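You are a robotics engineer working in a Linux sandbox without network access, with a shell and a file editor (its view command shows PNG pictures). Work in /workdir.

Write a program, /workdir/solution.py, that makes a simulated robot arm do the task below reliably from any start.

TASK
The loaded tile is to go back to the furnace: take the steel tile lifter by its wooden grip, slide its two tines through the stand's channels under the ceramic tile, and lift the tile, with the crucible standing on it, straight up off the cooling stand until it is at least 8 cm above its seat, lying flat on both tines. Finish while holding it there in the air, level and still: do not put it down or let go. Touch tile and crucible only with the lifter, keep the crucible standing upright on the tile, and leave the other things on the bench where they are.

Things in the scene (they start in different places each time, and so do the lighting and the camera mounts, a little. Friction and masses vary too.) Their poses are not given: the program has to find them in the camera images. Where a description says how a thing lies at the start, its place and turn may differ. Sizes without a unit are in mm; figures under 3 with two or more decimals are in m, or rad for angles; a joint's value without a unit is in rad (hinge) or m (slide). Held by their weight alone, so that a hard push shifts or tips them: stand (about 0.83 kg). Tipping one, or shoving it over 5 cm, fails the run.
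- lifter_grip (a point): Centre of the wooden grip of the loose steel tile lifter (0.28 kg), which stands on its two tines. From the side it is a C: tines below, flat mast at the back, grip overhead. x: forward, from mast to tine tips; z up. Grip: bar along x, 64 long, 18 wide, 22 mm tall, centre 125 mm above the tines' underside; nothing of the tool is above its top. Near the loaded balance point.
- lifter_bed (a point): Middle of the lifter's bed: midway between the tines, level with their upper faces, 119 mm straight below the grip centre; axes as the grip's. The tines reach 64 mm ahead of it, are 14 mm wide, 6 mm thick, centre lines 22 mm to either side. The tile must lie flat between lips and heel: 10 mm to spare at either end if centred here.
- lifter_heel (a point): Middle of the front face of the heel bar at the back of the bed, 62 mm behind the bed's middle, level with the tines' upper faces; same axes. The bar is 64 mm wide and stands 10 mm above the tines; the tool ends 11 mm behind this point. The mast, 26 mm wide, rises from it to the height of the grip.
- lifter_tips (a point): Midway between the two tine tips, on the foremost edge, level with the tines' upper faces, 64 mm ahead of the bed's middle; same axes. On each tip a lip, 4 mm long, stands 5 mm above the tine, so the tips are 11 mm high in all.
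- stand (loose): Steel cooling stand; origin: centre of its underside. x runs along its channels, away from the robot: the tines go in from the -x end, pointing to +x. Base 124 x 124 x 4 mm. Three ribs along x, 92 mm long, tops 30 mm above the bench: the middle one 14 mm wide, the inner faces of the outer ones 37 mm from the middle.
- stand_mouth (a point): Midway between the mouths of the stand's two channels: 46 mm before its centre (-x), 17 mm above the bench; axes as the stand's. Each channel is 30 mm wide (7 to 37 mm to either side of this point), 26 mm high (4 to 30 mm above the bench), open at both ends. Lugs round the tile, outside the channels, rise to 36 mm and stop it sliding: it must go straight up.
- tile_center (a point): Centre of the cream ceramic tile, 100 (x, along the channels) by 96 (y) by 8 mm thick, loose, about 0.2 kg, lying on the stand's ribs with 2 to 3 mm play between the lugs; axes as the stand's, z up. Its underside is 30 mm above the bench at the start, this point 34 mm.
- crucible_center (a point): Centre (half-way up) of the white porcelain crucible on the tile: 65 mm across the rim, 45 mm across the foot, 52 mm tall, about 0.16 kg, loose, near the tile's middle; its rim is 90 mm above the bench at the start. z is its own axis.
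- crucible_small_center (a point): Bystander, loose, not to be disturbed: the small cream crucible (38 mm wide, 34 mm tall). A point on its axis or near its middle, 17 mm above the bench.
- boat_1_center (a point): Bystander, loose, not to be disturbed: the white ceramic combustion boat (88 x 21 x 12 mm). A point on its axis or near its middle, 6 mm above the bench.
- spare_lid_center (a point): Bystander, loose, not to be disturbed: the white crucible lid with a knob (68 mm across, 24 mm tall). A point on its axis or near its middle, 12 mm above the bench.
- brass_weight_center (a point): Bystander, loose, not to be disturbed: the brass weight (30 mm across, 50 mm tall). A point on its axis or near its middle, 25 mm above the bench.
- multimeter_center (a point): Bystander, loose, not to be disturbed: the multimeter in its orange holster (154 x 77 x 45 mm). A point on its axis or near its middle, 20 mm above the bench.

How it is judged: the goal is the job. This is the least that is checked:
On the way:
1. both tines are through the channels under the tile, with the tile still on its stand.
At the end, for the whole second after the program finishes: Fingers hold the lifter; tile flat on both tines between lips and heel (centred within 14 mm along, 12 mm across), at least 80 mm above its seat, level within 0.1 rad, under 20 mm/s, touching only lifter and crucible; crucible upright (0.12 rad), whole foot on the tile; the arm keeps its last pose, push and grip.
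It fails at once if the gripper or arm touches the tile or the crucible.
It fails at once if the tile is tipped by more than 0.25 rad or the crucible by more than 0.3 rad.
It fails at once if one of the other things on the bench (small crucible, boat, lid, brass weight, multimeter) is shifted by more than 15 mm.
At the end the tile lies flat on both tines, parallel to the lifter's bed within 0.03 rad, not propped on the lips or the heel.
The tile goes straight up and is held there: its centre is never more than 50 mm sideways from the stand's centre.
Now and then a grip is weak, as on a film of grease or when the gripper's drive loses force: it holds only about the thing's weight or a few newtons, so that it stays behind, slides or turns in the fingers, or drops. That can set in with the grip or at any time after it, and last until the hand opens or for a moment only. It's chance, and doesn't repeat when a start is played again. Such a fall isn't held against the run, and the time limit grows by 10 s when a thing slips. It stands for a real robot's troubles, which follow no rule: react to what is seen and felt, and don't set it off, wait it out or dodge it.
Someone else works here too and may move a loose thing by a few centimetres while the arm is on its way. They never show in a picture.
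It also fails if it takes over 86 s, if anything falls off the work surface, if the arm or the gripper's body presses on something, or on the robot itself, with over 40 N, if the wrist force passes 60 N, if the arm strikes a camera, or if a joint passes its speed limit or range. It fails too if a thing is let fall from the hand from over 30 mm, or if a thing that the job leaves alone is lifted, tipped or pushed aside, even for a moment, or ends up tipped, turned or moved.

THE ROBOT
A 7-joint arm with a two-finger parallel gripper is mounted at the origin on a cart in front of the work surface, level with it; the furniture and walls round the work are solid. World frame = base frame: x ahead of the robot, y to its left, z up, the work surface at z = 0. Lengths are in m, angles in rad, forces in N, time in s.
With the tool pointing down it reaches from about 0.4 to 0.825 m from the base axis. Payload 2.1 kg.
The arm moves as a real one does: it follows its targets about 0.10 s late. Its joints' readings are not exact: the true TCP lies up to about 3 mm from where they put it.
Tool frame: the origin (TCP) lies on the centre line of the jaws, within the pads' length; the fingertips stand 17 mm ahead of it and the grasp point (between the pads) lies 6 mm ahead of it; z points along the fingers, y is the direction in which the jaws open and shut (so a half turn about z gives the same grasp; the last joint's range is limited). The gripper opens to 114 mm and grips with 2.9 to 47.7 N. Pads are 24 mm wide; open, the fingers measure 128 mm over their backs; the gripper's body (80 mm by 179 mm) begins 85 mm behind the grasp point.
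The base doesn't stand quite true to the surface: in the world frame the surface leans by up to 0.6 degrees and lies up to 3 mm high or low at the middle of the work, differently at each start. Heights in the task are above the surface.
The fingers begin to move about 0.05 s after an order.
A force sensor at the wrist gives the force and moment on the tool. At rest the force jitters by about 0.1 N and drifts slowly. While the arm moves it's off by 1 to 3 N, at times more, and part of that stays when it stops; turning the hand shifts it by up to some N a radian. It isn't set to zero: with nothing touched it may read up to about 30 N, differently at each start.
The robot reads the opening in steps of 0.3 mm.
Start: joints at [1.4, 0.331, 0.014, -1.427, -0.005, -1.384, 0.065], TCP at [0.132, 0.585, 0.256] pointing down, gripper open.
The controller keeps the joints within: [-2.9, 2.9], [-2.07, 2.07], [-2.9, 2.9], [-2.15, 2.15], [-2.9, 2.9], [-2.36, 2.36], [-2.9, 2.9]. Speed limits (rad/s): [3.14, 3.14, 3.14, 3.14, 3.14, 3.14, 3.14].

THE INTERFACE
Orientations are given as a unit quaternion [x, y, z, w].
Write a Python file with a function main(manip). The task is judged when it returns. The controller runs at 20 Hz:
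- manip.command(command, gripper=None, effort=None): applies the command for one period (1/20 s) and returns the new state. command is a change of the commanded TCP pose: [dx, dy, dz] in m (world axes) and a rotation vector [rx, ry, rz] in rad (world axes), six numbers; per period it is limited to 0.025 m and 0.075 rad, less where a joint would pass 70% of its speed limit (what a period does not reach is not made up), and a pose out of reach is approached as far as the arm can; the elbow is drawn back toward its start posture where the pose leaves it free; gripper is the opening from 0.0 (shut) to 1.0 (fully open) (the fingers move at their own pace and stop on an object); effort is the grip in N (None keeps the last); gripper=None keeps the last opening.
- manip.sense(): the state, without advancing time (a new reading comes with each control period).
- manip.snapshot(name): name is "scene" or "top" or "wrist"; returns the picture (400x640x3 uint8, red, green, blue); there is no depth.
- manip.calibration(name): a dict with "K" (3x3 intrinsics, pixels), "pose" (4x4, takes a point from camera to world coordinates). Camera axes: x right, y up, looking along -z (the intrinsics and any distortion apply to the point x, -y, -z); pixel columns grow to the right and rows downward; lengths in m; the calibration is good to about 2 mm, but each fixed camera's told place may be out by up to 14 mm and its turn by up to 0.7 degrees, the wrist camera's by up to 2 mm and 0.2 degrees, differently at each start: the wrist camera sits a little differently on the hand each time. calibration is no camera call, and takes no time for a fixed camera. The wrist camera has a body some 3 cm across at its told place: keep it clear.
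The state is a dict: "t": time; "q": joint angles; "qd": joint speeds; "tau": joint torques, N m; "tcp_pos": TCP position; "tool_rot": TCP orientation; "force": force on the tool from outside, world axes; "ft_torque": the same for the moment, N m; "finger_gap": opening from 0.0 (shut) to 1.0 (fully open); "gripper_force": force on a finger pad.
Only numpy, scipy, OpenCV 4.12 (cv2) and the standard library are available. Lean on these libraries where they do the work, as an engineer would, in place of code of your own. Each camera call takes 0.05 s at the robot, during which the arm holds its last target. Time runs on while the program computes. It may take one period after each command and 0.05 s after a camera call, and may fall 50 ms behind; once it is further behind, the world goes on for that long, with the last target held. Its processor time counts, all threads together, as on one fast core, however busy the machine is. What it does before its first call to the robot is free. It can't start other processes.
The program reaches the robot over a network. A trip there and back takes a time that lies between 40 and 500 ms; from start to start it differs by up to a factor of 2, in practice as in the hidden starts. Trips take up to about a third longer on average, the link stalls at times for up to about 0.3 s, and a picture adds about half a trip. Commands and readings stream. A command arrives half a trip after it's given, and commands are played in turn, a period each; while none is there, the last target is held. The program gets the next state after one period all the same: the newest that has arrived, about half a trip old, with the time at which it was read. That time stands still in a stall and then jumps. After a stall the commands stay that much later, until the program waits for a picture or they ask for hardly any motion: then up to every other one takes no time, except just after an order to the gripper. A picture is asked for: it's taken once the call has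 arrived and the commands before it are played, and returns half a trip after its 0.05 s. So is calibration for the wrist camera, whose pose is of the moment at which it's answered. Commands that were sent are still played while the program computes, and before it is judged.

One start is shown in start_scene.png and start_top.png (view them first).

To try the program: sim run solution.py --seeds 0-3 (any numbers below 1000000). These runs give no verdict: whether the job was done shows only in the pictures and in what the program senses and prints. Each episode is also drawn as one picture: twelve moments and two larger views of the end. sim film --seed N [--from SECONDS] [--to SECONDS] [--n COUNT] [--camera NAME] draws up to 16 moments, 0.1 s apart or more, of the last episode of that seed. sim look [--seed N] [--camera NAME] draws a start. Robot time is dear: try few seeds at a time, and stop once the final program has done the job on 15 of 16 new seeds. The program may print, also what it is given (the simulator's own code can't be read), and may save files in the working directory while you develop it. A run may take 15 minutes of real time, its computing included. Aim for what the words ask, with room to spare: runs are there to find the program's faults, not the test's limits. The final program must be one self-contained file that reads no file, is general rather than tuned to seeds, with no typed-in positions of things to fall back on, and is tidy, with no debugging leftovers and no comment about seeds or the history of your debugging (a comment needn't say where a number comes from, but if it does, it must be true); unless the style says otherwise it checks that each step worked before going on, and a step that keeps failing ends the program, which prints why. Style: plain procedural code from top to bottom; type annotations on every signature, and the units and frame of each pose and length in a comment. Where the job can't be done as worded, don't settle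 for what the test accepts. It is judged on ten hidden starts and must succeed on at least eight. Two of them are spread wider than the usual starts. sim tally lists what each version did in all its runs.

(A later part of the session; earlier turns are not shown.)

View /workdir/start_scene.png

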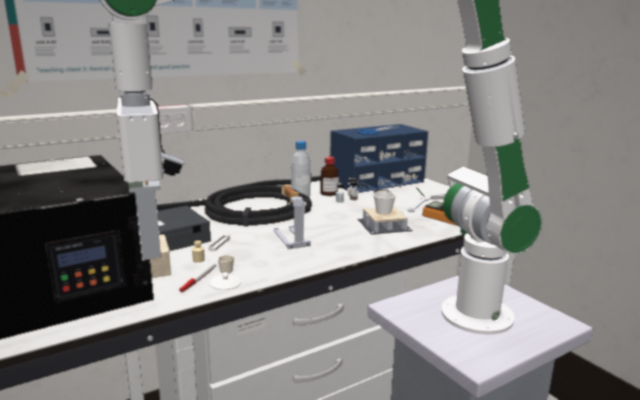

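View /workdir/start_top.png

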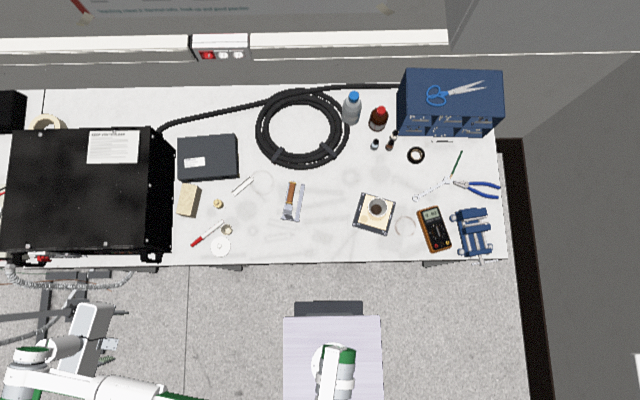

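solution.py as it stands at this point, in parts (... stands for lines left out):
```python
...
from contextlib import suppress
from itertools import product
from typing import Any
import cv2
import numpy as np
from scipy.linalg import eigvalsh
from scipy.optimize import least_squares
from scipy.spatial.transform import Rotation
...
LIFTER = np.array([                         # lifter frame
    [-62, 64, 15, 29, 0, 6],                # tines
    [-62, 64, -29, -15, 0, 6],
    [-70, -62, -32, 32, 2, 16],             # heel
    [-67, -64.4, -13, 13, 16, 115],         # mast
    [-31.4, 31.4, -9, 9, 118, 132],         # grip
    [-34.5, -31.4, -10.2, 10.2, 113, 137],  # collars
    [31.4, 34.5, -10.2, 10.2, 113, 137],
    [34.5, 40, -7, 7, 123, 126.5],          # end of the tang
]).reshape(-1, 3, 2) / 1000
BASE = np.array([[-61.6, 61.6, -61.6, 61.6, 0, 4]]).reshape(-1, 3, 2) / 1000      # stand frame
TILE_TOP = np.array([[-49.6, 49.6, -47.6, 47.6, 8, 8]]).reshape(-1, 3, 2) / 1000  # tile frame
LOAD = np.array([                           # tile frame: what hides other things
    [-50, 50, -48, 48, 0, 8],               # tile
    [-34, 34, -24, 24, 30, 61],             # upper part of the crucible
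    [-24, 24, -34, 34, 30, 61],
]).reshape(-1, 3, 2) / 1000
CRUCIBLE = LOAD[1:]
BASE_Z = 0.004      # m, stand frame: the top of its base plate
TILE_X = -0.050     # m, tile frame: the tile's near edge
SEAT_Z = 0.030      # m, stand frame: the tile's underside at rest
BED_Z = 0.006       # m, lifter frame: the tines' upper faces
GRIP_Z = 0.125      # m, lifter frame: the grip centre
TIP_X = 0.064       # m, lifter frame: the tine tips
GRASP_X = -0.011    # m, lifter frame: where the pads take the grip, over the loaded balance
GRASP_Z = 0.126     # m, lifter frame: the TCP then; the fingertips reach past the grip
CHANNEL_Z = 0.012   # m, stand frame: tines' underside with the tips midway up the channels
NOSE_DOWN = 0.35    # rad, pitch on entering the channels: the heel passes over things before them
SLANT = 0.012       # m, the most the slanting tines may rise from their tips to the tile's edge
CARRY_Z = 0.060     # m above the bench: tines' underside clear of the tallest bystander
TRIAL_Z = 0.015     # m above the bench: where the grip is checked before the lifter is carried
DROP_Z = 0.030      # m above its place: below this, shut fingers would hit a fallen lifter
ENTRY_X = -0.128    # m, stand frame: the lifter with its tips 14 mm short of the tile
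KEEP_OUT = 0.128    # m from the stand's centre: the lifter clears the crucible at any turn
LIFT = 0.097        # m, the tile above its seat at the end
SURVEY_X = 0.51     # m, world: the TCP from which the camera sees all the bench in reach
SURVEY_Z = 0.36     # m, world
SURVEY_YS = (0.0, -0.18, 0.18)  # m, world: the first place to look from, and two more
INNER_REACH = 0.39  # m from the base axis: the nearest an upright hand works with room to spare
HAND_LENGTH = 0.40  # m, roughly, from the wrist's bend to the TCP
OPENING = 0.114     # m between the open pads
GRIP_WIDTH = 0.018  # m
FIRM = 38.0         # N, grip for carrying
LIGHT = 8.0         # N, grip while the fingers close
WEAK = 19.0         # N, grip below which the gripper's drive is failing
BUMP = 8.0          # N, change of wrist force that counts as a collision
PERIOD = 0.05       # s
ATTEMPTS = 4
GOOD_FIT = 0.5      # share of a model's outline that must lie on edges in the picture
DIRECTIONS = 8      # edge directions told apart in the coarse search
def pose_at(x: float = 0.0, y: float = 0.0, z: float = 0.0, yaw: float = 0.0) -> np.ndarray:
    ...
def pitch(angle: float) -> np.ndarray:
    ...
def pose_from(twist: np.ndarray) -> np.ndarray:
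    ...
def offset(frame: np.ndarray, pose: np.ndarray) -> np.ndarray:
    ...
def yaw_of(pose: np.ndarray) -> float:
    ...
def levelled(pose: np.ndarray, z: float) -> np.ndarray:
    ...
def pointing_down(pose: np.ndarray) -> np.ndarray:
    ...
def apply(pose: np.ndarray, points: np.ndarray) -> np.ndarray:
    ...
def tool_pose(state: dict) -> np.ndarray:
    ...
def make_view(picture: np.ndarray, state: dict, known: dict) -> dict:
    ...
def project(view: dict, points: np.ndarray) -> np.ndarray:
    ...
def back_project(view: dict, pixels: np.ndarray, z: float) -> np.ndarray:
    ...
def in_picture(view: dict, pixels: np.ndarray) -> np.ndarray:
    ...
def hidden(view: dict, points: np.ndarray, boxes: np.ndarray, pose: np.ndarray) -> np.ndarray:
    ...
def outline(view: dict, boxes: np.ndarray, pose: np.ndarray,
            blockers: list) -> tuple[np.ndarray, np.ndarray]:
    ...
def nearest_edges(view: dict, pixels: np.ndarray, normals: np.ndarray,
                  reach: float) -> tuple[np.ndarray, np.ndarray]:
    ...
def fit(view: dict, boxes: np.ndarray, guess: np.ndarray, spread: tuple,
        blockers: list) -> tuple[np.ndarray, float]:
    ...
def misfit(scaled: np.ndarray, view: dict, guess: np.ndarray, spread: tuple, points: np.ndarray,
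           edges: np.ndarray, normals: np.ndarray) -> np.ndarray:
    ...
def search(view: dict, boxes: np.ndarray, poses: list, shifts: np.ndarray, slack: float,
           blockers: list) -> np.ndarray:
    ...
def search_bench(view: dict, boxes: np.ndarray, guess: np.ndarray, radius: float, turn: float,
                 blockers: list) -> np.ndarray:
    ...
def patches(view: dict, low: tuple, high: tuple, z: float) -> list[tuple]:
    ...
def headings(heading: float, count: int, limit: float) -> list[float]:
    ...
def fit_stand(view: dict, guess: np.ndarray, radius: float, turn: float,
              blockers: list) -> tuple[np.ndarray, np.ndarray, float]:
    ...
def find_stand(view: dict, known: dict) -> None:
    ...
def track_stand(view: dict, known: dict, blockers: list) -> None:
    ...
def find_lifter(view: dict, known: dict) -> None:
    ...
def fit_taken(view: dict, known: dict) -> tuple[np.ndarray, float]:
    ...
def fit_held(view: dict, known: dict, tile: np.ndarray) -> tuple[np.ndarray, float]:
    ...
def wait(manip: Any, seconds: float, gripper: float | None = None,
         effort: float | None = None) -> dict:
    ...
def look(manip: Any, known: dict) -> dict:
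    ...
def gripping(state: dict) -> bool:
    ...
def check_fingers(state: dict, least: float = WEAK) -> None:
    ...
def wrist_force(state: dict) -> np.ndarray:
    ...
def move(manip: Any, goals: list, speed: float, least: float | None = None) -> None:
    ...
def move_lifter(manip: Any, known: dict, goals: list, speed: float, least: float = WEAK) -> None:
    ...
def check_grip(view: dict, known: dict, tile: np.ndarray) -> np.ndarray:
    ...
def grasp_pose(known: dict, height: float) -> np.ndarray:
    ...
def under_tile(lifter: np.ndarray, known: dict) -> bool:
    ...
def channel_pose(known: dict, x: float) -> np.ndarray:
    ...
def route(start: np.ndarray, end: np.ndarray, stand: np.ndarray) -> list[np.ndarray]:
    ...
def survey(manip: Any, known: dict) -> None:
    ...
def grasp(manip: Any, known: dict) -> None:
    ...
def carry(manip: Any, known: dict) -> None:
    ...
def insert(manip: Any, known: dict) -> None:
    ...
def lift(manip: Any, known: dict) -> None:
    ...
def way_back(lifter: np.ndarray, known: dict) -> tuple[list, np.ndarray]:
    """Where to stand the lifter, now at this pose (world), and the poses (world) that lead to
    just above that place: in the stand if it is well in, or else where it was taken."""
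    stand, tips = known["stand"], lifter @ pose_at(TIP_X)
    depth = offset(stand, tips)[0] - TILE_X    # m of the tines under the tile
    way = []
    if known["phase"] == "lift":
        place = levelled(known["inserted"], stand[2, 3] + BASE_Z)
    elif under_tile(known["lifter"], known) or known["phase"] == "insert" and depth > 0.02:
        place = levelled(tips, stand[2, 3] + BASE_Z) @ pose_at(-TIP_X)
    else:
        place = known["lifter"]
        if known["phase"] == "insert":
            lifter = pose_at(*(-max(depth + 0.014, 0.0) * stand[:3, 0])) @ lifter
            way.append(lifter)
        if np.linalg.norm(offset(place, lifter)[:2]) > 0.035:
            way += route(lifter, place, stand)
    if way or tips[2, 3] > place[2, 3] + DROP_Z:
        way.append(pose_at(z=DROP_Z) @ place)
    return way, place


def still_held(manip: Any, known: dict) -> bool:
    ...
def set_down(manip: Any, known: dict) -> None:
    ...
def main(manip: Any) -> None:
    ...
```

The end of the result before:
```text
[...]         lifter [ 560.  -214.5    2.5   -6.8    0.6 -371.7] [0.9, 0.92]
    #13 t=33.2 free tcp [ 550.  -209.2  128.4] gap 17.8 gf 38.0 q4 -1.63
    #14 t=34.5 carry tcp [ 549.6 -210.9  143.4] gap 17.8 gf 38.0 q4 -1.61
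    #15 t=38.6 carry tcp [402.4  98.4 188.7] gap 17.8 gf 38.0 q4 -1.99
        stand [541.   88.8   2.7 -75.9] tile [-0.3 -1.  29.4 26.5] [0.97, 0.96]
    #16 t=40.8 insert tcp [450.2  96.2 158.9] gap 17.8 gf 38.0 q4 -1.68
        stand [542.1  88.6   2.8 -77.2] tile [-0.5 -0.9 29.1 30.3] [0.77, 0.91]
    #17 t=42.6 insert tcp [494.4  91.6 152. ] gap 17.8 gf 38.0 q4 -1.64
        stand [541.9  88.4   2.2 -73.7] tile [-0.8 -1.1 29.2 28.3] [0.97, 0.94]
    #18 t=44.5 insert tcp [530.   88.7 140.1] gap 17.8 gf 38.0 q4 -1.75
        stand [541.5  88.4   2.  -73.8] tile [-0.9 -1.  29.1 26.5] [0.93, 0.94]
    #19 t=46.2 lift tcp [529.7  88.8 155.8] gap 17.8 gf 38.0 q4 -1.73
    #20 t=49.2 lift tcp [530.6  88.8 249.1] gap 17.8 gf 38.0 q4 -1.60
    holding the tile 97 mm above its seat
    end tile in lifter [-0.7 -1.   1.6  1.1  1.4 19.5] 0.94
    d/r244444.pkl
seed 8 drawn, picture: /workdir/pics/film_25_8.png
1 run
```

```bash
cd /workdir; sed -i 's/max(depth + 0.014, 0.0)/max(depth + 0.02, 0.0)/' solution.py; awk 'length>100{print FILENAME": "FNR}' solution.py; cat solution.py | head -330
```

```bash
cd /workdir; tail -n +331 solution.py
```

```text
"""Take the tile lifter, slide it under the loaded tile and lift the tile off its stand.

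Lengths are in m, angles in rad, forces in N and times in s unless a comment says otherwise.
A pose is a 4x4 matrix taking points from a thing's own frame to the world frame, or to the
frame named in its comment. The frames are:
  world   the robot's base; z up, the bench near z = 0
  tool    origin at the TCP; z along the fingers, the jaws open along y
  lifter  origin on the tines' underside below the grip centre; x toward the tips, z up
  stand   origin at the centre of its underside; x along the channels, z up
  tile    origin at the centre of its underside; axes as the stand's

Everything is located with the wrist camera, by fitting the outline of a box model to the
edges in the picture. What has been measured so far is kept in the dict `known`:
  camera   the wrist camera's pose in the tool frame      K      its intrinsics, pixels
  stand    the stand's pose                               tile   the tile's pose on its seat
  lifter   the lifter's pose where it last stood          held   its pose in the tool frame
  inserted the lifter's pose under the tile before the lift
  phase    "free", "carry", "insert" or "lift": what the hand is doing with the lifter
"""
from contextlib import suppress
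from itertools import product
from typing import Any

import cv2
import numpy as np
from scipy.linalg import eigvalsh
from scipy.optimize import least_squares
from scipy.spatial.transform import Rotation

# Box models of what shows clearly in any light, a little undersize where edges are rounded.
# One row per box: x from, x to, y from, y to, z from, z to; written in mm, kept in m.
LIFTER = np.array([                         # lifter frame
    [-62, 64, 15, 29, 0, 6],                # tines
    [-62, 64, -29, -15, 0, 6],
    [-70, -62, -32, 32, 2, 16],             # heel
    [-67, -64.4, -13, 13, 16, 115],         # mast
    [-31.4, 31.4, -9, 9, 118, 132],         # grip
    [-34.5, -31.4, -10.2, 10.2, 113, 137],  # collars
    [31.4, 34.5, -10.2, 10.2, 113, 137],
    [34.5, 40, -7, 7, 123, 126.5],          # end of the tang
]).reshape(-1, 3, 2) / 1000
BASE = np.array([[-61.6, 61.6, -61.6, 61.6, 0, 4]]).reshape(-1, 3, 2) / 1000      # stand frame
TILE_TOP = np.array([[-49.6, 49.6, -47.6, 47.6, 8, 8]]).reshape(-1, 3, 2) / 1000  # tile frame
LOAD = np.array([                           # tile frame: what hides other things
    [-50, 50, -48, 48, 0, 8],               # tile
    [-34, 34, -24, 24, 30, 61],             # upper part of the crucible
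    [-24, 24, -34, 34, 30, 61],
]).reshape(-1, 3, 2) / 1000
CRUCIBLE = LOAD[1:]

BASE_Z = 0.004      # m, stand frame: the top of its base plate
TILE_X = -0.050     # m, tile frame: the tile's near edge
SEAT_Z = 0.030      # m, stand frame: the tile's underside at rest
BED_Z = 0.006       # m, lifter frame: the tines' upper faces
GRIP_Z = 0.125      # m, lifter frame: the grip centre
TIP_X = 0.064       # m, lifter frame: the tine tips
GRASP_X = -0.011    # m, lifter frame: where the pads take the grip, over the loaded balance
GRASP_Z = 0.126     # m, lifter frame: the TCP then; the fingertips reach past the grip
CHANNEL_Z = 0.012   # m, stand frame: tines' underside with the tips midway up the channels
NOSE_DOWN = 0.35    # rad, pitch on entering the channels: the heel passes over things before them
SLANT = 0.012       # m, the most the slanting tines may rise from their tips to the tile's edge
CARRY_Z = 0.060     # m above the bench: tines' underside clear of the tallest bystander
TRIAL_Z = 0.015     # m above the bench: where the grip is checked before the lifter is carried
DROP_Z = 0.030      # m above its place: below this, shut fingers would hit a fallen lifter
ENTRY_X = -0.128    # m, stand frame: the lifter with its tips 14 mm short of the tile
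KEEP_OUT = 0.128    # m from the stand's centre: the lifter clears the crucible at any turn
LIFT = 0.097        # m, the tile above its seat at the end
SURVEY_X = 0.51     # m, world: the TCP from which the camera sees all the bench in reach
SURVEY_Z = 0.36     # m, world
SURVEY_YS = (0.0, -0.18, 0.18)  # m, world: the first place to look from, and two more

INNER_REACH = 0.39  # m from the base axis: the nearest an upright hand works with room to spare
HAND_LENGTH = 0.40  # m, roughly, from the wrist's bend to the TCP
OPENING = 0.114     # m between the open pads
GRIP_WIDTH = 0.018  # m
FIRM = 38.0         # N, grip for carrying
LIGHT = 8.0         # N, grip while the fingers close
WEAK = 19.0         # N, grip below which the gripper's drive is failing
BUMP = 8.0          # N, change of wrist force that counts as a collision
PERIOD = 0.05       # s
ATTEMPTS = 4
GOOD_FIT = 0.5      # share of a model's outline that must lie on edges in the picture
DIRECTIONS = 8      # edge directions told apart in the coarse search


# ---------------------------------------------------------------- poses

def pose_at(x: float = 0.0, y: float = 0.0, z: float = 0.0, yaw: float = 0.0) -> np.ndarray:
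    """Level pose at x, y, z (m), turned by yaw (rad), in whatever frame it is applied to."""
    return pose_from(np.array([x, y, z, 0.0, 0.0, yaw]))


def pitch(angle: float) -> np.ndarray:
    """Pose turned by an angle (rad) about y, in whatever frame it is applied to."""
    return pose_from(np.array([0.0, 0.0, 0.0, 0.0, angle, 0.0]))


def pose_from(twist: np.ndarray) -> np.ndarray:
    """Pose from a shift (m) and a rotation vector (rad), both in the parent frame."""
    pose = np.eye(4)
    pose[:3, :3] = Rotation.from_rotvec(twist[3:]).as_matrix()
    pose[:3, 3] = twist[:3]
    return pose


def offset(frame: np.ndarray, pose: np.ndarray) -> np.ndarray:
    """Shift (m) and rotation vector (rad) of `pose` in `frame`; both have the same parent."""
    local = np.linalg.inv(frame) @ pose
    return np.r_[local[:3, 3], Rotation.from_matrix(local[:3, :3]).as_rotvec()]


def yaw_of(pose: np.ndarray) -> float:
    """Heading (rad) of the pose's x axis in its parent frame."""
    return float(np.arctan2(pose[1, 0], pose[0, 0]))


def levelled(pose: np.ndarray, z: float) -> np.ndarray:
    """The world pose without its tilt, at height z (m, world)."""
    return pose_at(pose[0, 3], pose[1, 3], z, yaw_of(pose))


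def pointing_down(pose: np.ndarray) -> np.ndarray:
    """Tool pose (world) with the origin and x axis of a world pose, fingers along its -z."""
    return pose @ np.diag([1.0, -1.0, -1.0, 1.0])


def apply(pose: np.ndarray, points: np.ndarray) -> np.ndarray:
    """Points (m) taken from the pose's own frame to its parent frame."""
    return points @ pose[:3, :3].T + pose[:3, 3]


def tool_pose(state: dict) -> np.ndarray:
    """Tool pose (world) in a robot state."""
    return pose_from(np.r_[state["tcp_pos"], Rotation.from_quat(state["tool_rot"]).as_rotvec()])


# ---------------------------------------------------------------- vision

def make_view(picture: np.ndarray, state: dict, known: dict) -> dict:
    """A wrist picture, balanced to the white bench, with its edge maps and poses (world)."""
    sample = picture[::4, ::4].reshape(-1, 3)
    brightness = sample.sum(axis=1)
    white = np.median(sample[brightness >= np.median(brightness)], axis=0)
    image = picture.astype(np.float32) * (160 / white).astype(np.float32)
    grey = cv2.cvtColor(image, cv2.COLOR_RGB2GRAY)
    dx, dy = cv2.Sobel(grey, cv2.CV_32F, 1, 0), cv2.Sobel(grey, cv2.CV_32F, 0, 1)
    edges = cv2.Canny(dx.astype(np.int16), dy.astype(np.int16), 25, 50, L2gradient=True) > 0
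    normal = np.arctan2(dy[edges], dx[edges])
    distance = []   # pixels to the nearest edge, for each direction of the edge's normal
    for angle in np.arange(DIRECTIONS) * np.pi / DIRECTIONS:
        free = np.ones(grey.shape, np.uint8)
        free[edges] = np.abs(np.sin(normal - angle)) > 0.35
        distance.append(cv2.distanceTransform(free, cv2.DIST_L2, 3))
    tool, half_gap = tool_pose(state), state["finger_gap"] * OPENING / 2
    fingers = np.array([[[-0.014, 0.014], side, [-0.1, 0.018]] for side in   # m, tool frame
                        ([half_gap, half_gap + 0.012], [-half_gap - 0.012, -half_gap])])
    return {"image": image, "distance": np.array(distance), "K": known["K"], "state": state,
            "tool": tool, "camera": tool @ known["camera"], "fingers": (fingers, tool)}


def project(view: dict, points: np.ndarray) -> np.ndarray:
    """Pixels (column, row) of points (m, world)."""
    local = apply(np.linalg.inv(view["camera"]), points) * [1, -1, -1]
    return (local / local[..., 2:]) @ view["K"][:2].T


def back_project(view: dict, pixels: np.ndarray, z: float) -> np.ndarray:
    """Points (m, world) at height z (m, world) that are seen at the pixels."""
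    rays = np.c_[pixels, np.ones(len(pixels))] @ np.linalg.inv(view["K"]).T * [1, -1, -1]
    rays, eye = rays @ view["camera"][:3, :3].T, view["camera"][:3, 3]
    return eye + rays * (z - eye[2]) / rays[:, 2:]


def in_picture(view: dict, pixels: np.ndarray) -> np.ndarray:
    """Which pixels lie inside the picture and above the gripper's body at its lower edge."""
    rows, columns = view["image"].shape[:2]
    return np.all((pixels > 4) & (pixels < [columns - 5, rows - 20]), axis=-1)


def hidden(view: dict, points: np.ndarray, boxes: np.ndarray, pose: np.ndarray) -> np.ndarray:
    """Which points (m, world) lie behind the boxes (m, own frame) standing at pose (world)."""
    inverse = np.linalg.inv(pose)
    start = apply(inverse, points)
    ray = apply(inverse, view["camera"][:3, 3]) - start + 1e-12
    crossing = (boxes[None] - start[:, None, :, None]) / ray[:, None, :, None]
    enter, leave = crossing.min(axis=3).max(axis=2), crossing.max(axis=3).min(axis=2)
    return np.any(leave > np.maximum(enter, 0) + 1e-3, axis=1)


def outline(view: dict, boxes: np.ndarray, pose: np.ndarray,
            blockers: list) -> tuple[np.ndarray, np.ndarray]:
    """Unhidden silhouette of a model at pose (world): points (m, own frame) and their normals
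    in the picture. Blockers are the (boxes, world pose) of other things in the way."""
    eye = apply(np.linalg.inv(pose), view["camera"][:3, 3])
    points, tangents = [], []
    for box in boxes:
        facing = np.c_[eye < box[:, 0], eye > box[:, 1]]
        for a, b, c in ((0, 1, 2), (1, 2, 0), (2, 0, 1)):
            length = box[a, 1] - box[a, 0]
            count = int(min(length / 0.002, 4 + length / 0.004))
            for i, j in ((0, 0), (0, 1), (1, 0), (1, 1)):
                if count > 2 and facing[b, i] != facing[c, j]:
                    edge = np.empty((count, 3))
                    edge[:, a] = np.linspace(box[a, 0] + 0.002, box[a, 1] - 0.002, count)
                    edge[:, b], edge[:, c] = box[b, i], box[c, j]
                    points.append(edge)
                    tangents.append(np.tile(np.eye(3)[a], (count, 1)))
    points, tangents = np.vstack(points), np.vstack(tangents)
    world = apply(pose, points)
    along = project(view, apply(pose, points + 0.003 * tangents)) - project(view, world)
    size = np.linalg.norm(along, axis=1)
    keep = size > 0.8
    for other in [(boxes, pose), view["fingers"], *blockers]:
        keep &= ~hidden(view, world, *other)
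    return points[keep], along[keep, ::-1] * [-1, 1] / size[keep, None]


def nearest_edges(view: dict, pixels: np.ndarray, normals: np.ndarray,
                  reach: float) -> tuple[np.ndarray, np.ndarray]:
    """Signed distance (pixels) along each normal to a strong edge within reach (pixels),
    and whether there is one."""
    steps = np.arange(-reach - 1.5, reach + 1.6, 0.5)
    grid = (pixels[:, None] + steps[:, None] * normals[:, None]).astype(np.float32)
    profile = cv2.remap(view["image"], grid, None, cv2.INTER_LINEAR)
    slope = np.linalg.norm(profile[:, 4:] - profile[:, :-4], axis=2)
    before, middle, after, steps = slope[:, :-2], slope[:, 1:-1], slope[:, 2:], steps[3:-3]
    peak = (middle >= before) & (middle > after) & (middle > 11)
    merit = peak * np.sqrt(middle) * np.exp(-0.5 * (steps / reach) ** 2)
    best = np.arange(len(pixels)), merit.argmax(axis=1)
    bend = np.minimum(before[best] - 2 * middle[best] + after[best], -1e-6)
    shift = np.clip(0.25 * (before[best] - after[best]) / bend, -0.25, 0.25)
    return steps[best[1]] + shift, peak[best]


def fit(view: dict, boxes: np.ndarray, guess: np.ndarray, spread: tuple,
        blockers: list) -> tuple[np.ndarray, float]:
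    """Pose (world) of a model refined from a guess (world), and the share of its outline found,
    taken in the direction in which it is least. Spread is how far the guess may be out:
    x, y, z (m) and three turns (rad), in the model's frame."""
    scaled, share = np.zeros(6), 0.0
    for reach in (5.0, 4.0, 3.0, 2.0, 2.0):
        pose = guess @ pose_from(scaled * spread)
        points, normals = outline(view, boxes, pose, blockers)
        pixels = project(view, apply(pose, points))
        seen = in_picture(view, pixels)
        if seen.sum() < 20:
            return guess, 0.0
        points, normals, pixels = points[seen], normals[seen], pixels[seen]
        miss, found = nearest_edges(view, pixels, normals, reach)
        hits = normals[found & (np.abs(miss) < 1.3)]
        share = float(eigvalsh(hits.T @ hits, normals.T @ normals + np.eye(2))[0])
        weight = 0.7 * found / np.sqrt(1 + (2.5 * miss / reach) ** 2)
        edges = pixels + miss[:, None] * normals
        scaled = least_squares(misfit, scaled, method="lm", ftol=1e-3,
                               args=(view, guess, spread, points, edges,
                                     normals * weight[:, None])).x
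    return guess @ pose_from(scaled * spread), share


def misfit(scaled: np.ndarray, view: dict, guess: np.ndarray, spread: tuple, points: np.ndarray,
           edges: np.ndarray, normals: np.ndarray) -> np.ndarray:
    """Residuals of `fit`: of the points (m, own frame) from their edges (pixels), and of the
    pose from the guess (world), as shares of the spread."""
    pixels = project(view, apply(guess @ pose_from(scaled * spread), points))
    return np.r_[np.sum((pixels - edges) * normals, axis=1), scaled]


def search(view: dict, boxes: np.ndarray, poses: list, shifts: np.ndarray, slack: float,
           blockers: list) -> np.ndarray:
    """Of the poses (world), each moved by each of the shifts (m, world), the one that best puts
    the outline on edges, to within slack (pixels)."""
    best, best_score = poses[0], 0.0
    for pose in poses:
        points, normals = (part[::2] for part in outline(view, boxes, pose, blockers))
        pixels = project(view, apply(pose, points) + shifts[:, None])
        seen = in_picture(view, pixels)
        index = np.rint(pixels * seen[..., None]).astype(int)
        direction = np.rint(np.arctan2(normals[:, 1], normals[:, 0]) / np.pi * DIRECTIONS)
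        miss = view["distance"][direction.astype(int) % DIRECTIONS, index[..., 1], index[..., 0]]
        score = np.sum(seen * np.exp(-(miss / slack) ** 2), axis=1) / (seen.sum(axis=1) + 15)
        if score.max() > best_score:
            best, best_score = pose_at(*shifts[score.argmax()]) @ pose, score.max()
    return best


def search_bench(view: dict, boxes: np.ndarray, guess: np.ndarray, radius: float, turn: float,
                 blockers: list) -> np.ndarray:
    """Coarse pose (world) of a model within radius (m) and turn (rad) of a guess (world)."""
    line = np.arange(-radius, radius + 1e-9, 0.004)
    poses = [guess @ pose_at(yaw=yaw) for yaw in np.arange(-turn, turn + 1e-9, 0.06)]
    return search(view, boxes, poses, np.array(list(product(line, line, [0.0]))), 3.5, blockers)


def patches(view: dict, low: tuple, high: tuple, z: float) -> list[tuple]:
    """Patches of a colour (HSV limits), taken to lie at height z (m, world): for each its
    centre x, y (m, world), the heading of its long side (rad), its length and its width (m)."""
    hsv = cv2.cvtColor(cv2.convertScaleAbs(cv2.blur(view["image"], (3, 3))), cv2.COLOR_RGB2HSV)
    mask = cv2.morphologyEx(cv2.inRange(hsv, low, high), cv2.MORPH_OPEN, np.ones((3, 3)))
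    result = []
    for contour in cv2.findContours(mask, cv2.RETR_EXTERNAL, cv2.CHAIN_APPROX_SIMPLE)[0]:
        flat = back_project(view, contour[:, 0], z)[:, :2].astype(np.float32)
        (x, y), (a, b), degrees = cv2.minAreaRect(flat)
        result.append((x, y, np.radians(degrees + 90 * (b > a)), max(a, b), min(a, b)))
    return result


def headings(heading: float, count: int, limit: float) -> list[float]:
    """Of the count yaws (rad, world) spread evenly round from a heading, those that point away
    from the robot to within limit (rad)."""
    yaws = (heading + 2 * np.pi * np.arange(count) / count + np.pi) % (2 * np.pi) - np.pi
    return [yaw for yaw in yaws if abs(yaw) < limit]


def fit_stand(view: dict, guess: np.ndarray, radius: float, turn: float,
              blockers: list) -> tuple[np.ndarray, np.ndarray, float]:
    """Poses (world) of the stand and its tile, sought within radius (m) and turn (rad) of a
    guess for the stand (world), and the share of their outlines found."""
    seat = pose_at(z=SEAT_Z)
    both = np.vstack([BASE, TILE_TOP + np.array([0, 0, SEAT_Z])[:, None]])
    stand = search_bench(view, both, guess, radius, turn, [*blockers, (CRUCIBLE, guess @ seat)])
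    blockers = [*blockers, (CRUCIBLE, stand @ seat)]
    stand, _ = fit(view, both, stand, (0.01, 0.01, 0.001, 1e-4, 1e-4, 0.1), blockers)
    stand, base_share = fit(view, BASE, stand, (0.003, 0.003, 0.003, 1e-4, 1e-4, 0.02),
                            [*blockers, (LOAD, stand @ seat)])
    spread = (0.005, 0.005, 0.001, 1e-4, 1e-4, 0.03)
    tile, tile_share = fit(view, TILE_TOP, stand @ seat, spread, blockers)
    if tile_share < GOOD_FIT:    # it may have come down on the lugs
        tile = search_bench(view, TILE_TOP, stand @ seat, 0.012, 0.06, blockers)
        tile, tile_share = fit(view, TILE_TOP, tile, spread, blockers)
    return levelled(stand, stand[2, 3]), tile, (base_share + tile_share) / 2
```

```text


def find_stand(view: dict, known: dict) -> None:
    """Find the stand anywhere in the picture by its cream tile; note it in `known`."""
    fits = []
    for x, y, heading, length, width in patches(view, (8, 22, 110), (35, 110, 255), SEAT_Z + 0.008):
        if 0.06 < width and length < 0.13:
            fits += [fit_stand(view, pose_at(x, y, 0.0, yaw), 0.016, 0.06, [])
                     for yaw in headings(heading, 4, 0.9)]
    if not fits or max(found[2] for found in fits) < GOOD_FIT:
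        raise RuntimeError("the stand with its tile is not to be seen")
    known["stand"], known["tile"], _ = max(fits, key=lambda found: found[2])


def track_stand(view: dict, known: dict, blockers: list) -> None:
    """Measure stand and tile again, searching wider if they have been moved."""
    stand, tile, share = fit_stand(view, known["stand"], 0.0, 0.0, blockers)
    if share < 0.8:
        wider = fit_stand(view, known["stand"], 0.06, 0.3, blockers)
        if wider[2] > share + 0.05:
            stand, tile, share = wider
    if share < GOOD_FIT:
        raise RuntimeError("lost sight of the stand")
    known["stand"], known["tile"] = stand, tile


def find_lifter(view: dict, known: dict) -> None:
    """Find the standing lifter, near its last place or by its wooden grip; note it in `known`."""
    guesses = [levelled(known["lifter"], known["lifter"][2, 3])] if "lifter" in known else []
    for x, y, heading, length, width in patches(view, (3, 100, 35), (15, 230, 255), GRIP_Z):
        if 0.045 < length < 0.095 and 0.008 < width < 0.04:
            guesses += [pose_at(x, y, 0.0, yaw) for yaw in headings(heading, 2, 1.8)]
    blockers, spread = [(LOAD, known["tile"])], (0.01, 0.01, 0.004, 0.015, 0.015, 0.1)
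    fits = []
    for angle in (0.0, -0.05):    # rad: flat on the bench, or with its tips on the stand's base
        for guess in guesses:
            coarse = search_bench(view, LIFTER, guess @ pitch(angle), 0.012, 0.18, blockers)
            fits.append(fit(view, LIFTER, coarse, spread, blockers))
        if any(share > 0.85 for _, share in fits):
            break
    if not any(share > GOOD_FIT for _, share in fits):
        raise RuntimeError("the lifter is not to be seen standing on its tines")
    known["lifter"], _ = max(fits, key=lambda found: found[1])


def fit_taken(view: dict, known: dict) -> tuple[np.ndarray, float]:
    """Pose (world) of the lifter just after the fingers have closed on it, which may have shoved
    or rocked it sideways, and the share of its outline found."""
    lifter, blockers = known["lifter"], [(LOAD, known["tile"])]
    rocked = [lifter @ pose_from(np.array([0, 0, 0, angle, 0, 0]))
              for angle in np.arange(-0.05, 0.051, 0.01)]
    shoves = np.outer(np.arange(-0.005, 0.0051, 0.001), lifter[:3, 1])   # m, world
    guesses = [lifter, search(view, LIFTER, rocked, shoves, 1.8, blockers)]
    return max((fit(view, LIFTER, guess, (0.003, 0.003, 0.001, 0.02, 0.01, 0.02), blockers)
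                for guess in guesses), key=lambda found: found[1])


def fit_held(view: dict, known: dict, tile: np.ndarray) -> tuple[np.ndarray, float]:
    """Pose (world) of the lifter in the fingers, and the share of its outline found. It is where
    it was unless a slide and a pitch between the pads explain the picture clearly better.
    The tile (world pose) may hide a part of it."""
    lifter, blockers = view["tool"] @ known["held"], [(LOAD, tile)]
    _, share = fit(view, LIFTER, lifter, (1e-5,) * 6, blockers)
    if share > 0.75:
        return lifter, share
    pivot = pose_at(GRASP_X, 0, GRIP_Z)
    pitched = [lifter @ pivot @ pitch(angle) @ np.linalg.inv(pivot)
               for angle in np.arange(-0.64, 0.25, 0.02)]
    slides = np.array(list(product(np.arange(-0.008, 0.0081, 0.001), [0.0],
                                   np.arange(-0.018, 0.0041, 0.002))))   # m, lifter frame
    slipped = search(view, LIFTER, pitched, slides @ lifter[:3, :3].T, 1.8, blockers)
    slipped, slipped_share = fit(view, LIFTER, slipped,
                                 (0.002, 0.0005, 0.0015, 0.003, 0.015, 0.003), blockers)
    return (slipped, slipped_share) if slipped_share > share + 0.12 else (lifter, share)


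# ---------------------------------------------------------------- arm and hand

def wait(manip: Any, seconds: float, gripper: float | None = None,
         effort: float | None = None) -> dict:
    """Hold the pose for a time (s), with an order to the gripper if one is given."""
    for _ in range(round(seconds / PERIOD)):
        manip.command([0.0] * 6, gripper, effort)
    return manip.sense()


def look(manip: Any, known: dict) -> dict:
    """A view from the wrist once the arm has come to rest."""
    for _ in range(4):
        wait(manip, 0.25)
        picture = manip.snapshot("wrist")
        state = manip.sense()
        if np.abs(state["qd"]).max() < 0.03:
            break
    return make_view(picture, state, known)


def gripping(state: dict) -> bool:
    """Whether the fingers stand at the width of the grip."""
    return abs(state["finger_gap"] * OPENING - GRIP_WIDTH) < 0.005


def check_fingers(state: dict, least: float = WEAK) -> None:
    """Fail unless the fingers press on the grip with at least this force (N)."""
    if not gripping(state):
        raise RuntimeError("the lifter is not between the fingers")
    if state["gripper_force"] < least:
        raise RuntimeError("the gripper lost its force")


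def wrist_force(state: dict) -> np.ndarray:
    """Force on the tool (N) in the tool frame, where the sensor's offset stays the same."""
    return Rotation.from_quat(state["tool_rot"]).apply(state["force"], inverse=True)


def move(manip: Any, goals: list, speed: float, least: float | None = None) -> None:
    """From rest, take the tool through the goal poses (world) at a mean speed (m/s). Given the
    least grip (N) to expect, break off when the grip fails or the lifter strikes something."""
    start = manip.sense()
    poses = [tool_pose(start), *goals]
    steps = np.array([np.r_[b[:3, 3] - a[:3, 3],
                            Rotation.from_matrix(b[:3, :3] @ a[:3, :3].T).as_rotvec()]
                      for a, b in zip(poses, poses[1:])])
    turn_rate = min(0.6, 0.15 + 2.5 * speed)    # rad/s
    seconds = np.maximum(np.linalg.norm(steps[:, :3], axis=1) / speed,
                         np.linalg.norm(steps[:, 3:], axis=1) / turn_rate) + 1e-6
    clock = np.r_[0, np.cumsum(seconds)]
    travel = np.vstack([np.zeros(6), np.cumsum(steps, axis=0)])
    phase = np.linspace(0, np.pi, int((clock[-1] + 0.3) / PERIOD) + 1)
    eased = clock[-1] * (1 - np.cos(phase)) / 2
    path = np.column_stack([np.interp(eased, clock, column) for column in travel.T])
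    for step in np.diff(path, axis=0):
        state = manip.command(step.tolist())
        if least is not None:
            check_fingers(state, least)
            if np.linalg.norm(wrist_force(state) - wrist_force(start)) > BUMP:
                raise RuntimeError("the lifter struck something")


def move_lifter(manip: Any, known: dict, goals: list, speed: float, least: float = WEAK) -> None:
    """Take the held lifter through the goal poses (world) at a mean speed (m/s), with its tips
    going straight from each to the next, as long as the grip is at least `least` (N)."""
    tips = [pose @ pose_at(TIP_X) for pose in [tool_pose(manip.sense()) @ known["held"], *goals]]
    to_tool = np.linalg.inv(known["held"] @ pose_at(TIP_X))   # the tool, seen from the tips
    way = [a @ pose_from(part * offset(a, b)) @ to_tool
           for a, b in zip(tips, tips[1:]) for part in (0.25, 0.5, 0.75, 1.0)]
    move(manip, way, speed, least)


def check_grip(view: dict, known: dict, tile: np.ndarray) -> np.ndarray:
    """The held lifter's pose (world), after checking that it has not slipped since the
    last look; tile (world pose) may hide a part of it."""
    check_fingers(view["state"])
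    lifter, share = fit_held(view, known, tile)
    slip = offset(view["tool"] @ known["held"], lifter)
    if share < GOOD_FIT:
        raise RuntimeError("the lifter is not to be seen in the fingers as it was taken")
    known["held"] = np.linalg.inv(view["tool"]) @ lifter
    if np.linalg.norm(slip[:3]) > 0.005 or np.linalg.norm(slip[3:]) > 0.035:
        raise RuntimeError("the lifter slipped in the fingers")
    return lifter


def grasp_pose(known: dict, height: float) -> np.ndarray:
    """Tool pose (world) a height (m) above the grasp. Where the channels' entry is too near the
    base for an upright hand, the hand leans forward, which keeps the wrist further out."""
    entry = known["stand"] @ pose_at(ENTRY_X + GRASP_X)
    lean = np.clip((INNER_REACH - np.linalg.norm(entry[:2, 3])) / HAND_LENGTH, 0.0, 0.22)   # rad
    grip = known["lifter"] @ pose_at(GRASP_X, 0, GRASP_Z)
    return pointing_down(levelled(grip, grip[2, 3] + height) @ pitch(lean))


def under_tile(lifter: np.ndarray, known: dict) -> bool:
    """Whether the lifter at this pose (world) has its tips in the stand's channels."""
    x, y = offset(known["stand"], lifter @ pose_at(TIP_X))[:2]   # m, stand frame
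    return -0.056 < x < 0.09 and abs(y) < 0.03


def channel_pose(known: dict, x: float) -> np.ndarray:
    """Lifter pose (world) on its way into the channels, with its tips x (m, negative) short of
    their last place. It is as nose-down as the channels' height allows, and level at x = 0."""
    depth = max(x + TIP_X - TILE_X, 0.0)    # m of the tines under the tile
    angle = NOSE_DOWN / (1 + (depth * NOSE_DOWN / SLANT) ** 4) ** 0.25 * min(-x / 0.02, 1.0)
    tips = pose_at(offset(known["stand"], known["tile"])[0] + x + TIP_X, 0,
                   CHANNEL_Z - 0.3 * depth * angle)   # stand frame
    return known["stand"] @ tips @ pitch(angle) @ pose_at(-TIP_X)


def route(start: np.ndarray, end: np.ndarray, stand: np.ndarray) -> list[np.ndarray]:
    """Level lifter poses (world) at carrying height from above start to above end (world):
    a straight way, bowed out round the stand (world pose)."""
    a, b = (offset(stand, levelled(pose, stand[2, 3] + CARRY_Z)) for pose in (start, end))
    poses = []
    for point in np.linspace(a, b, 12):
        point[:2] *= max(1.0, KEEP_OUT / np.linalg.norm(point[:2]))
        poses.append(stand @ pose_from(point))
    return poses


# ---------------------------------------------------------------- steps of the job

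def survey(manip: Any, known: dict) -> None:
    """Find stand and lifter from high above the bench. A lifter that was just let go is first
    sought from straight above the hand."""
    way = [pointing_down(levelled(tool_pose(manip.sense()), SURVEY_Z))]
    if "lifter" in known:
        move(manip, [pose_at(z=-0.1) @ way[0]], 0.15)
        with suppress(RuntimeError):
            find_lifter(look(manip, known), known)
            return
    for y in SURVEY_YS:
        move(manip, [*way, pointing_down(pose_at(SURVEY_X, y, SURVEY_Z))], 0.3)
        way, view = [], look(manip, known)
        with suppress(RuntimeError):
            find_stand(view, known)
        if "stand" in known:
            with suppress(RuntimeError):
                find_lifter(view, known)
                return
    raise RuntimeError(f"cannot find the {'standing lifter' if 'stand' in known else 'stand'}")


def grasp(manip: Any, known: dict) -> None:
    """Come down on the lifter, following it if it is moved, and close the fingers on its grip."""
    for height, tolerance in ((0.06, 0.015), (0.0, 0.0035)):    # m above the grasp; m
        for _ in range(4):
            move(manip, [grasp_pose(known, height)], 0.2 if height else 0.1)
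            view = look(manip, known)
            find_lifter(view, known)
            error = offset(grasp_pose(known, height), view["tool"])
            if np.linalg.norm(error[:3]) < tolerance and abs(error[5]) < 10 * tolerance:
                break
        else:
            raise RuntimeError("could not line the fingers up with the grip")
    wait(manip, 0.9, 0.0, LIGHT)
    wait(manip, 0.2, 0.0, FIRM)
    view = look(manip, known)
    check_fingers(view["state"])
    lifter, share = fit_taken(view, known)
    if share < GOOD_FIT:
        raise RuntimeError("the lifter moved as the fingers closed")
    known["held"] = np.linalg.inv(view["tool"]) @ lifter
    if under_tile(lifter, known):
        track_stand(view, known, [(LIFTER, lifter)])


def carry(manip: Any, known: dict) -> None:
    """Raise the lifter and bring it round the stand to a place above the channels' entry."""
    known["phase"] = "carry"
    lifter = known["lifter"]
    move_lifter(manip, known, [levelled(lifter, lifter[2, 3] + TRIAL_Z)], 0.04)
    lifter = check_grip(look(manip, known), known, known["tile"])
    for _ in range(3):
        entry = known["stand"] @ pose_at(ENTRY_X, 0, CARRY_Z)
        move_lifter(manip, known, route(lifter, entry, known["stand"]), 0.12)
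        view = look(manip, known)
        lifter = check_grip(view, known, known["tile"])
        track_stand(view, known, [(LIFTER, lifter)])
        error = offset(known["stand"] @ pose_at(ENTRY_X, 0, CARRY_Z), lifter)
        if np.linalg.norm(error[:2]) < 0.008 and abs(error[5]) < 0.06:
            return
    raise RuntimeError("could not bring the lifter before the channels")


def insert(manip: Any, known: dict) -> None:
    """Slide the tines under the tile in stages, lining them up again at each stop."""
    known["phase"] = "insert"
    lifter = tool_pose(manip.sense()) @ known["held"]
    x = float(np.clip(offset(known["tile"], lifter)[0], ENTRY_X, 0.0))   # m, tile frame
    clear = []
    if under_tile(lifter, known):    # taken up from the stand's base: off it first
        clear = [levelled(lifter, known["stand"][2, 3] + CHANNEL_Z)]
    for stop in [x] + [later for later in (-0.07, 0.0) if later > x]:
        for _ in range(4):
            way = [channel_pose(known, along)
                   for along in np.linspace(x, stop, 2 + int((stop - x) / 0.003))]
            move_lifter(manip, known, clear + way, 0.06)
            x, clear = stop, []
            view = look(manip, known)
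            lifter = check_grip(view, known, known["tile"])
            track_stand(view, known, [(LIFTER, lifter)])
            error = offset(channel_pose(known, x), lifter)
            if np.abs(error[:3]).max() < 0.003 and abs(error[5]) < 0.025:
                break
        else:
            raise RuntimeError("could not line the tines up with the channels")


def lift(manip: Any, known: dict) -> None:
    """Take the tile's weight, then raise it straight up, checking that it rides on the bed."""
    known["phase"] = "lift"
    known["inserted"] = tool_pose(manip.sense()) @ known["held"]
    for height, speed in ((0.004, 0.02), (LIFT, 0.06)):    # m above the seat; m/s
        goal = levelled(known["inserted"], known["stand"][2, 3] + SEAT_Z - BED_Z + height)
        move_lifter(manip, known, [goal], speed)
        view = look(manip, known)
        bed = view["tool"] @ known["held"] @ pose_at(z=BED_Z)
        lifter = check_grip(view, known, bed)
        tile, share = fit(view, TILE_TOP, bed, (0.005, 0.005, 0.002, 0.01, 0.01, 0.05),
                          [(CRUCIBLE, bed), (LIFTER, lifter)])
        error = offset(lifter @ pose_at(z=BED_Z), tile)
        if share < GOOD_FIT or np.abs(error[:2]).max() > 0.008:
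            raise RuntimeError("the tile does not lie on the middle of the bed")
    raised = lifter[2, 3] + BED_Z - known["stand"][2, 3] - SEAT_Z   # m
    if raised < LIFT - 0.01 or lifter[2, 2] < np.cos(0.05):
        raise RuntimeError("the tile is not level at its full height")
    print(f"holding the tile {raised * 1000:.0f} mm above its seat")


def way_back(lifter: np.ndarray, known: dict) -> tuple[list, np.ndarray]:
    """Where to stand the lifter, now at this pose (world), and the poses (world) that lead to
    just above that place: in the stand if it is well in, or else where it was taken."""
    stand, tips = known["stand"], lifter @ pose_at(TIP_X)
    depth = offset(stand, tips)[0] - TILE_X    # m of the tines under the tile
    way = []
    if known["phase"] == "lift":
        place = levelled(known["inserted"], stand[2, 3] + BASE_Z)
    elif under_tile(known["lifter"], known) or known["phase"] == "insert" and depth > 0.02:
        place = levelled(tips, stand[2, 3] + BASE_Z) @ pose_at(-TIP_X)
    else:
        place = known["lifter"]
        if known["phase"] == "insert":
            lifter = pose_at(*(-max(depth + 0.02, 0.0) * stand[:3, 0])) @ lifter
            way.append(lifter)
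        if np.linalg.norm(offset(place, lifter)[:2]) > 0.035:
            way += route(lifter, place, stand)
    if way or tips[2, 3] > place[2, 3] + DROP_Z:
        way.append(pose_at(z=DROP_Z) @ place)
    return way, place


def still_held(manip: Any, known: dict) -> bool:
    """Whether the lifter is still in the fingers; if so, note in `known` how it sits there."""
    view = look(manip, known)
    if known["phase"] == "free" or not gripping(view["state"]):
        return False
    bed = view["tool"] @ known["held"] @ pose_at(z=BED_Z)
    lifter, share = fit_held(view, known, bed if known["phase"] == "lift" else known["tile"])
    if share > GOOD_FIT:
        known["held"] = np.linalg.inv(view["tool"]) @ lifter
    return True


def set_down(manip: Any, known: dict) -> None:
    """After a failed step: stand the lifter on its tines, if it is still held, and let go."""
    holding = still_held(manip, known)
    if holding:
        way, known["lifter"] = way_back(tool_pose(manip.sense()) @ known["held"], known)
        if way:
            with suppress(RuntimeError):
                move_lifter(manip, known, way, 0.06 if known["phase"] == "lift" else 0.12, 0.0)
            holding = still_held(manip, known)
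    if holding:
        with suppress(RuntimeError):    # it may meet the ground early
            move_lifter(manip, known, [pose_at(z=0.001) @ known["lifter"]], 0.025, 0.0)
        wait(manip, 0.2)
    known["phase"] = "free"
    wait(manip, 0.7, 1.0)
    look(manip, known)


def main(manip: Any) -> None:
    """Do the job; after a failed step set the lifter down, look again and take it anew."""
    calibration = manip.calibration("wrist")
    known = {"K": np.array(calibration["K"]), "phase": "free",
             "camera": np.linalg.inv(tool_pose(manip.sense())) @ calibration["pose"]}
    for attempt in range(1, ATTEMPTS + 1):
        try:
            survey(manip, known)
            grasp(manip, known)
            if not under_tile(known["lifter"], known):
                carry(manip, known)
            insert(manip, known)
            lift(manip, known)
            return
        except RuntimeError as reason:
            print(f"attempt {attempt} failed: {reason}")
            set_down(manip, known)
    print(f"giving up after {ATTEMPTS} attempts")
```

```bash
cd /workdir; cat > chk.py <<'E'
import pickle,glob,cv2,numpy as np,solution as S,time
from scipy.spatial.transform import Rotation as Ro
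np.set_printoptions(precision=1,suppress=True,linewidth=200)
rng=np.random.default_rng(0)
for f in sorted(glob.glob('d/r*.pkl')):
    L=pickle.load(open(f,'rb')); e=L[0]; k=dict(e['known']); v=S.make_view(e['pic'],e['state'],k); S.find_stand(v,k); S.find_lifter(v,k)
    hsv=cv2.cvtColor(cv2.convertScaleAbs(cv2.blur(v['image'],(3,3))),cv2.COLOR_RGB2HSV)
    def c(T,P):
        q=np.rint(S.project(v,S.apply(T,np.array(P)))).astype(int); return np.median(hsv[q[:,1],q[:,0]],0)
    o=[]
    for e in L:
        if e['known']['phase'] in('carry','insert') and S.gripping(e['state']) and any(len(x[0])==1 for x in e['fits']) and len(o)<8:
            v2=S.make_view(e['pic'],e['state'],e['known']); true=[x[1] for x in e['fits'] if len(x[0])==1][-2]
            for _ in range(3):
                a=rng.uniform(0,6.3); r=rng.uniform(.012,.04); k2=dict(e['known']); k2['stand']=true@S.pose_at(r*np.cos(a),r*np.sin(a),0,rng.uniform(-.2,.2))
                try: S.track_stand(v2,k2,[(S.LIFTER,v2['tool']@k2['held'])]); o.append(int(np.linalg.norm(S.offset(true,k2['stand'])[:3])*1000))
                except RuntimeError: o.append(-1)
    d=[(np.linalg.norm(S.wrist_force(a['state'])-S.wrist_force(b['state'])),np.linalg.norm(S.offset(S.tool_pose(a['state']),S.tool_pose(b['state']))[3:])) for a,b in zip(L,L[1:]) if a['known']['phase'] in('carry','insert') and b['known']['phase'] in('carry','insert') and S.gripping(b['state'])]
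    print(f[3:9],'wood',c(k['lifter'],[[x,0,.134] for x in(-.02,0,.02)]),'tile',c(k['tile'],[[x,y,.008] for x in(-.04,0,.04) for y in (-.04,.04)]),o,'dF %.1f @%.2f'%max(d))
E
OMP_NUM_THREADS=1 python3 chk.py
```

```text
225509 wood [ 13. 164. 122.] tile [ 18.  48. 166.] [2, 2, 2, 2, 2, 1, 1, 1, 1] dF 2.2 @0.72
228095 wood [ 14. 169. 137.] tile [ 19.  53. 160.] [2, 2, 2, 1, 1, 1, 1, 1, 1] dF 3.1 @0.32
228371 wood [ 11. 127. 134.] tile [ 18.   45.5 163. ] [2, 2, 2, 1, 1, 1, 1, 1, 1] dF 3.3 @0.65
228712 wood [ 13. 174. 112.] tile [ 24.5  25.5 191.5] [2, 2, 2, 1, 1, 1, 1, 1, 1] dF 0.6 @0.00
230884 wood [ 14. 165. 115.] tile [ 18.   53.  156.5] [2, 2, 2, 1, 1, 1, 1, 1, 1] dF 1.7 @0.18
231244 wood [ 14. 169. 124.] tile [ 28.5  26.  197. ] [2, 2, 2, 1, 1, 1, 1, 1, 1] dF 0.8 @0.04
231809 wood [ 13. 133. 122.] tile [ 18.   51.  188.5] [1, 1, 1] dF 22.3 @0.03
232184 wood [ 12. 157. 133.] tile [ 30.5  21.5 196. ] [2, 2, 2, 1, 1, 1, 2, 2, 2] dF 4.8 @0.41
234254 wood [ 13. 133. 122.] tile [ 18.   51.  188.5] [2, 2, 2, 1, 1, 1, 1, 1, 1] dF 4.9 @0.35
235735 wood [ 12. 138. 126.] tile [ 19.5  45.5 164. ] [2, 2, 2, -1, 1, -1, 1, 1, 1] dF 4.5 @0.35
236156 wood [ 14. 169. 121.] tile [ 20.5  44.  169.5] [2, 2, 2, 1, 1, 1, 1, 1, -1] dF 5.1 @0.35
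236776 wood [ 13. 142. 135.] tile [ 27.5  34.  195. ] [2, 2, 2, 2, 1, 1, 1, 1, 1] dF 3.3 @0.35
236788 wood [ 14. 162. 111.] tile [ 19.  47. 164.] [2, 2, 2, 1, 1, 1, 2, 1, 2] dF 1.7 @0.35
Traceback (most recent call last):
  File "/workdir/chk.py", line 19, in <module>
    print(f[3:9],'wood',c(k['lifter'],[[x,0,.134] for x in(-.02,0,.02)]),'tile',c(k['tile'],[[x,y,.008] for x in(-.04,0,.04) for y in (-.04,.04)]),o,'dF %.1f @%.2f'%max(d))
                                                                                                                                                                     ~~~^^^
ValueError: max() iterable argument is empty
```

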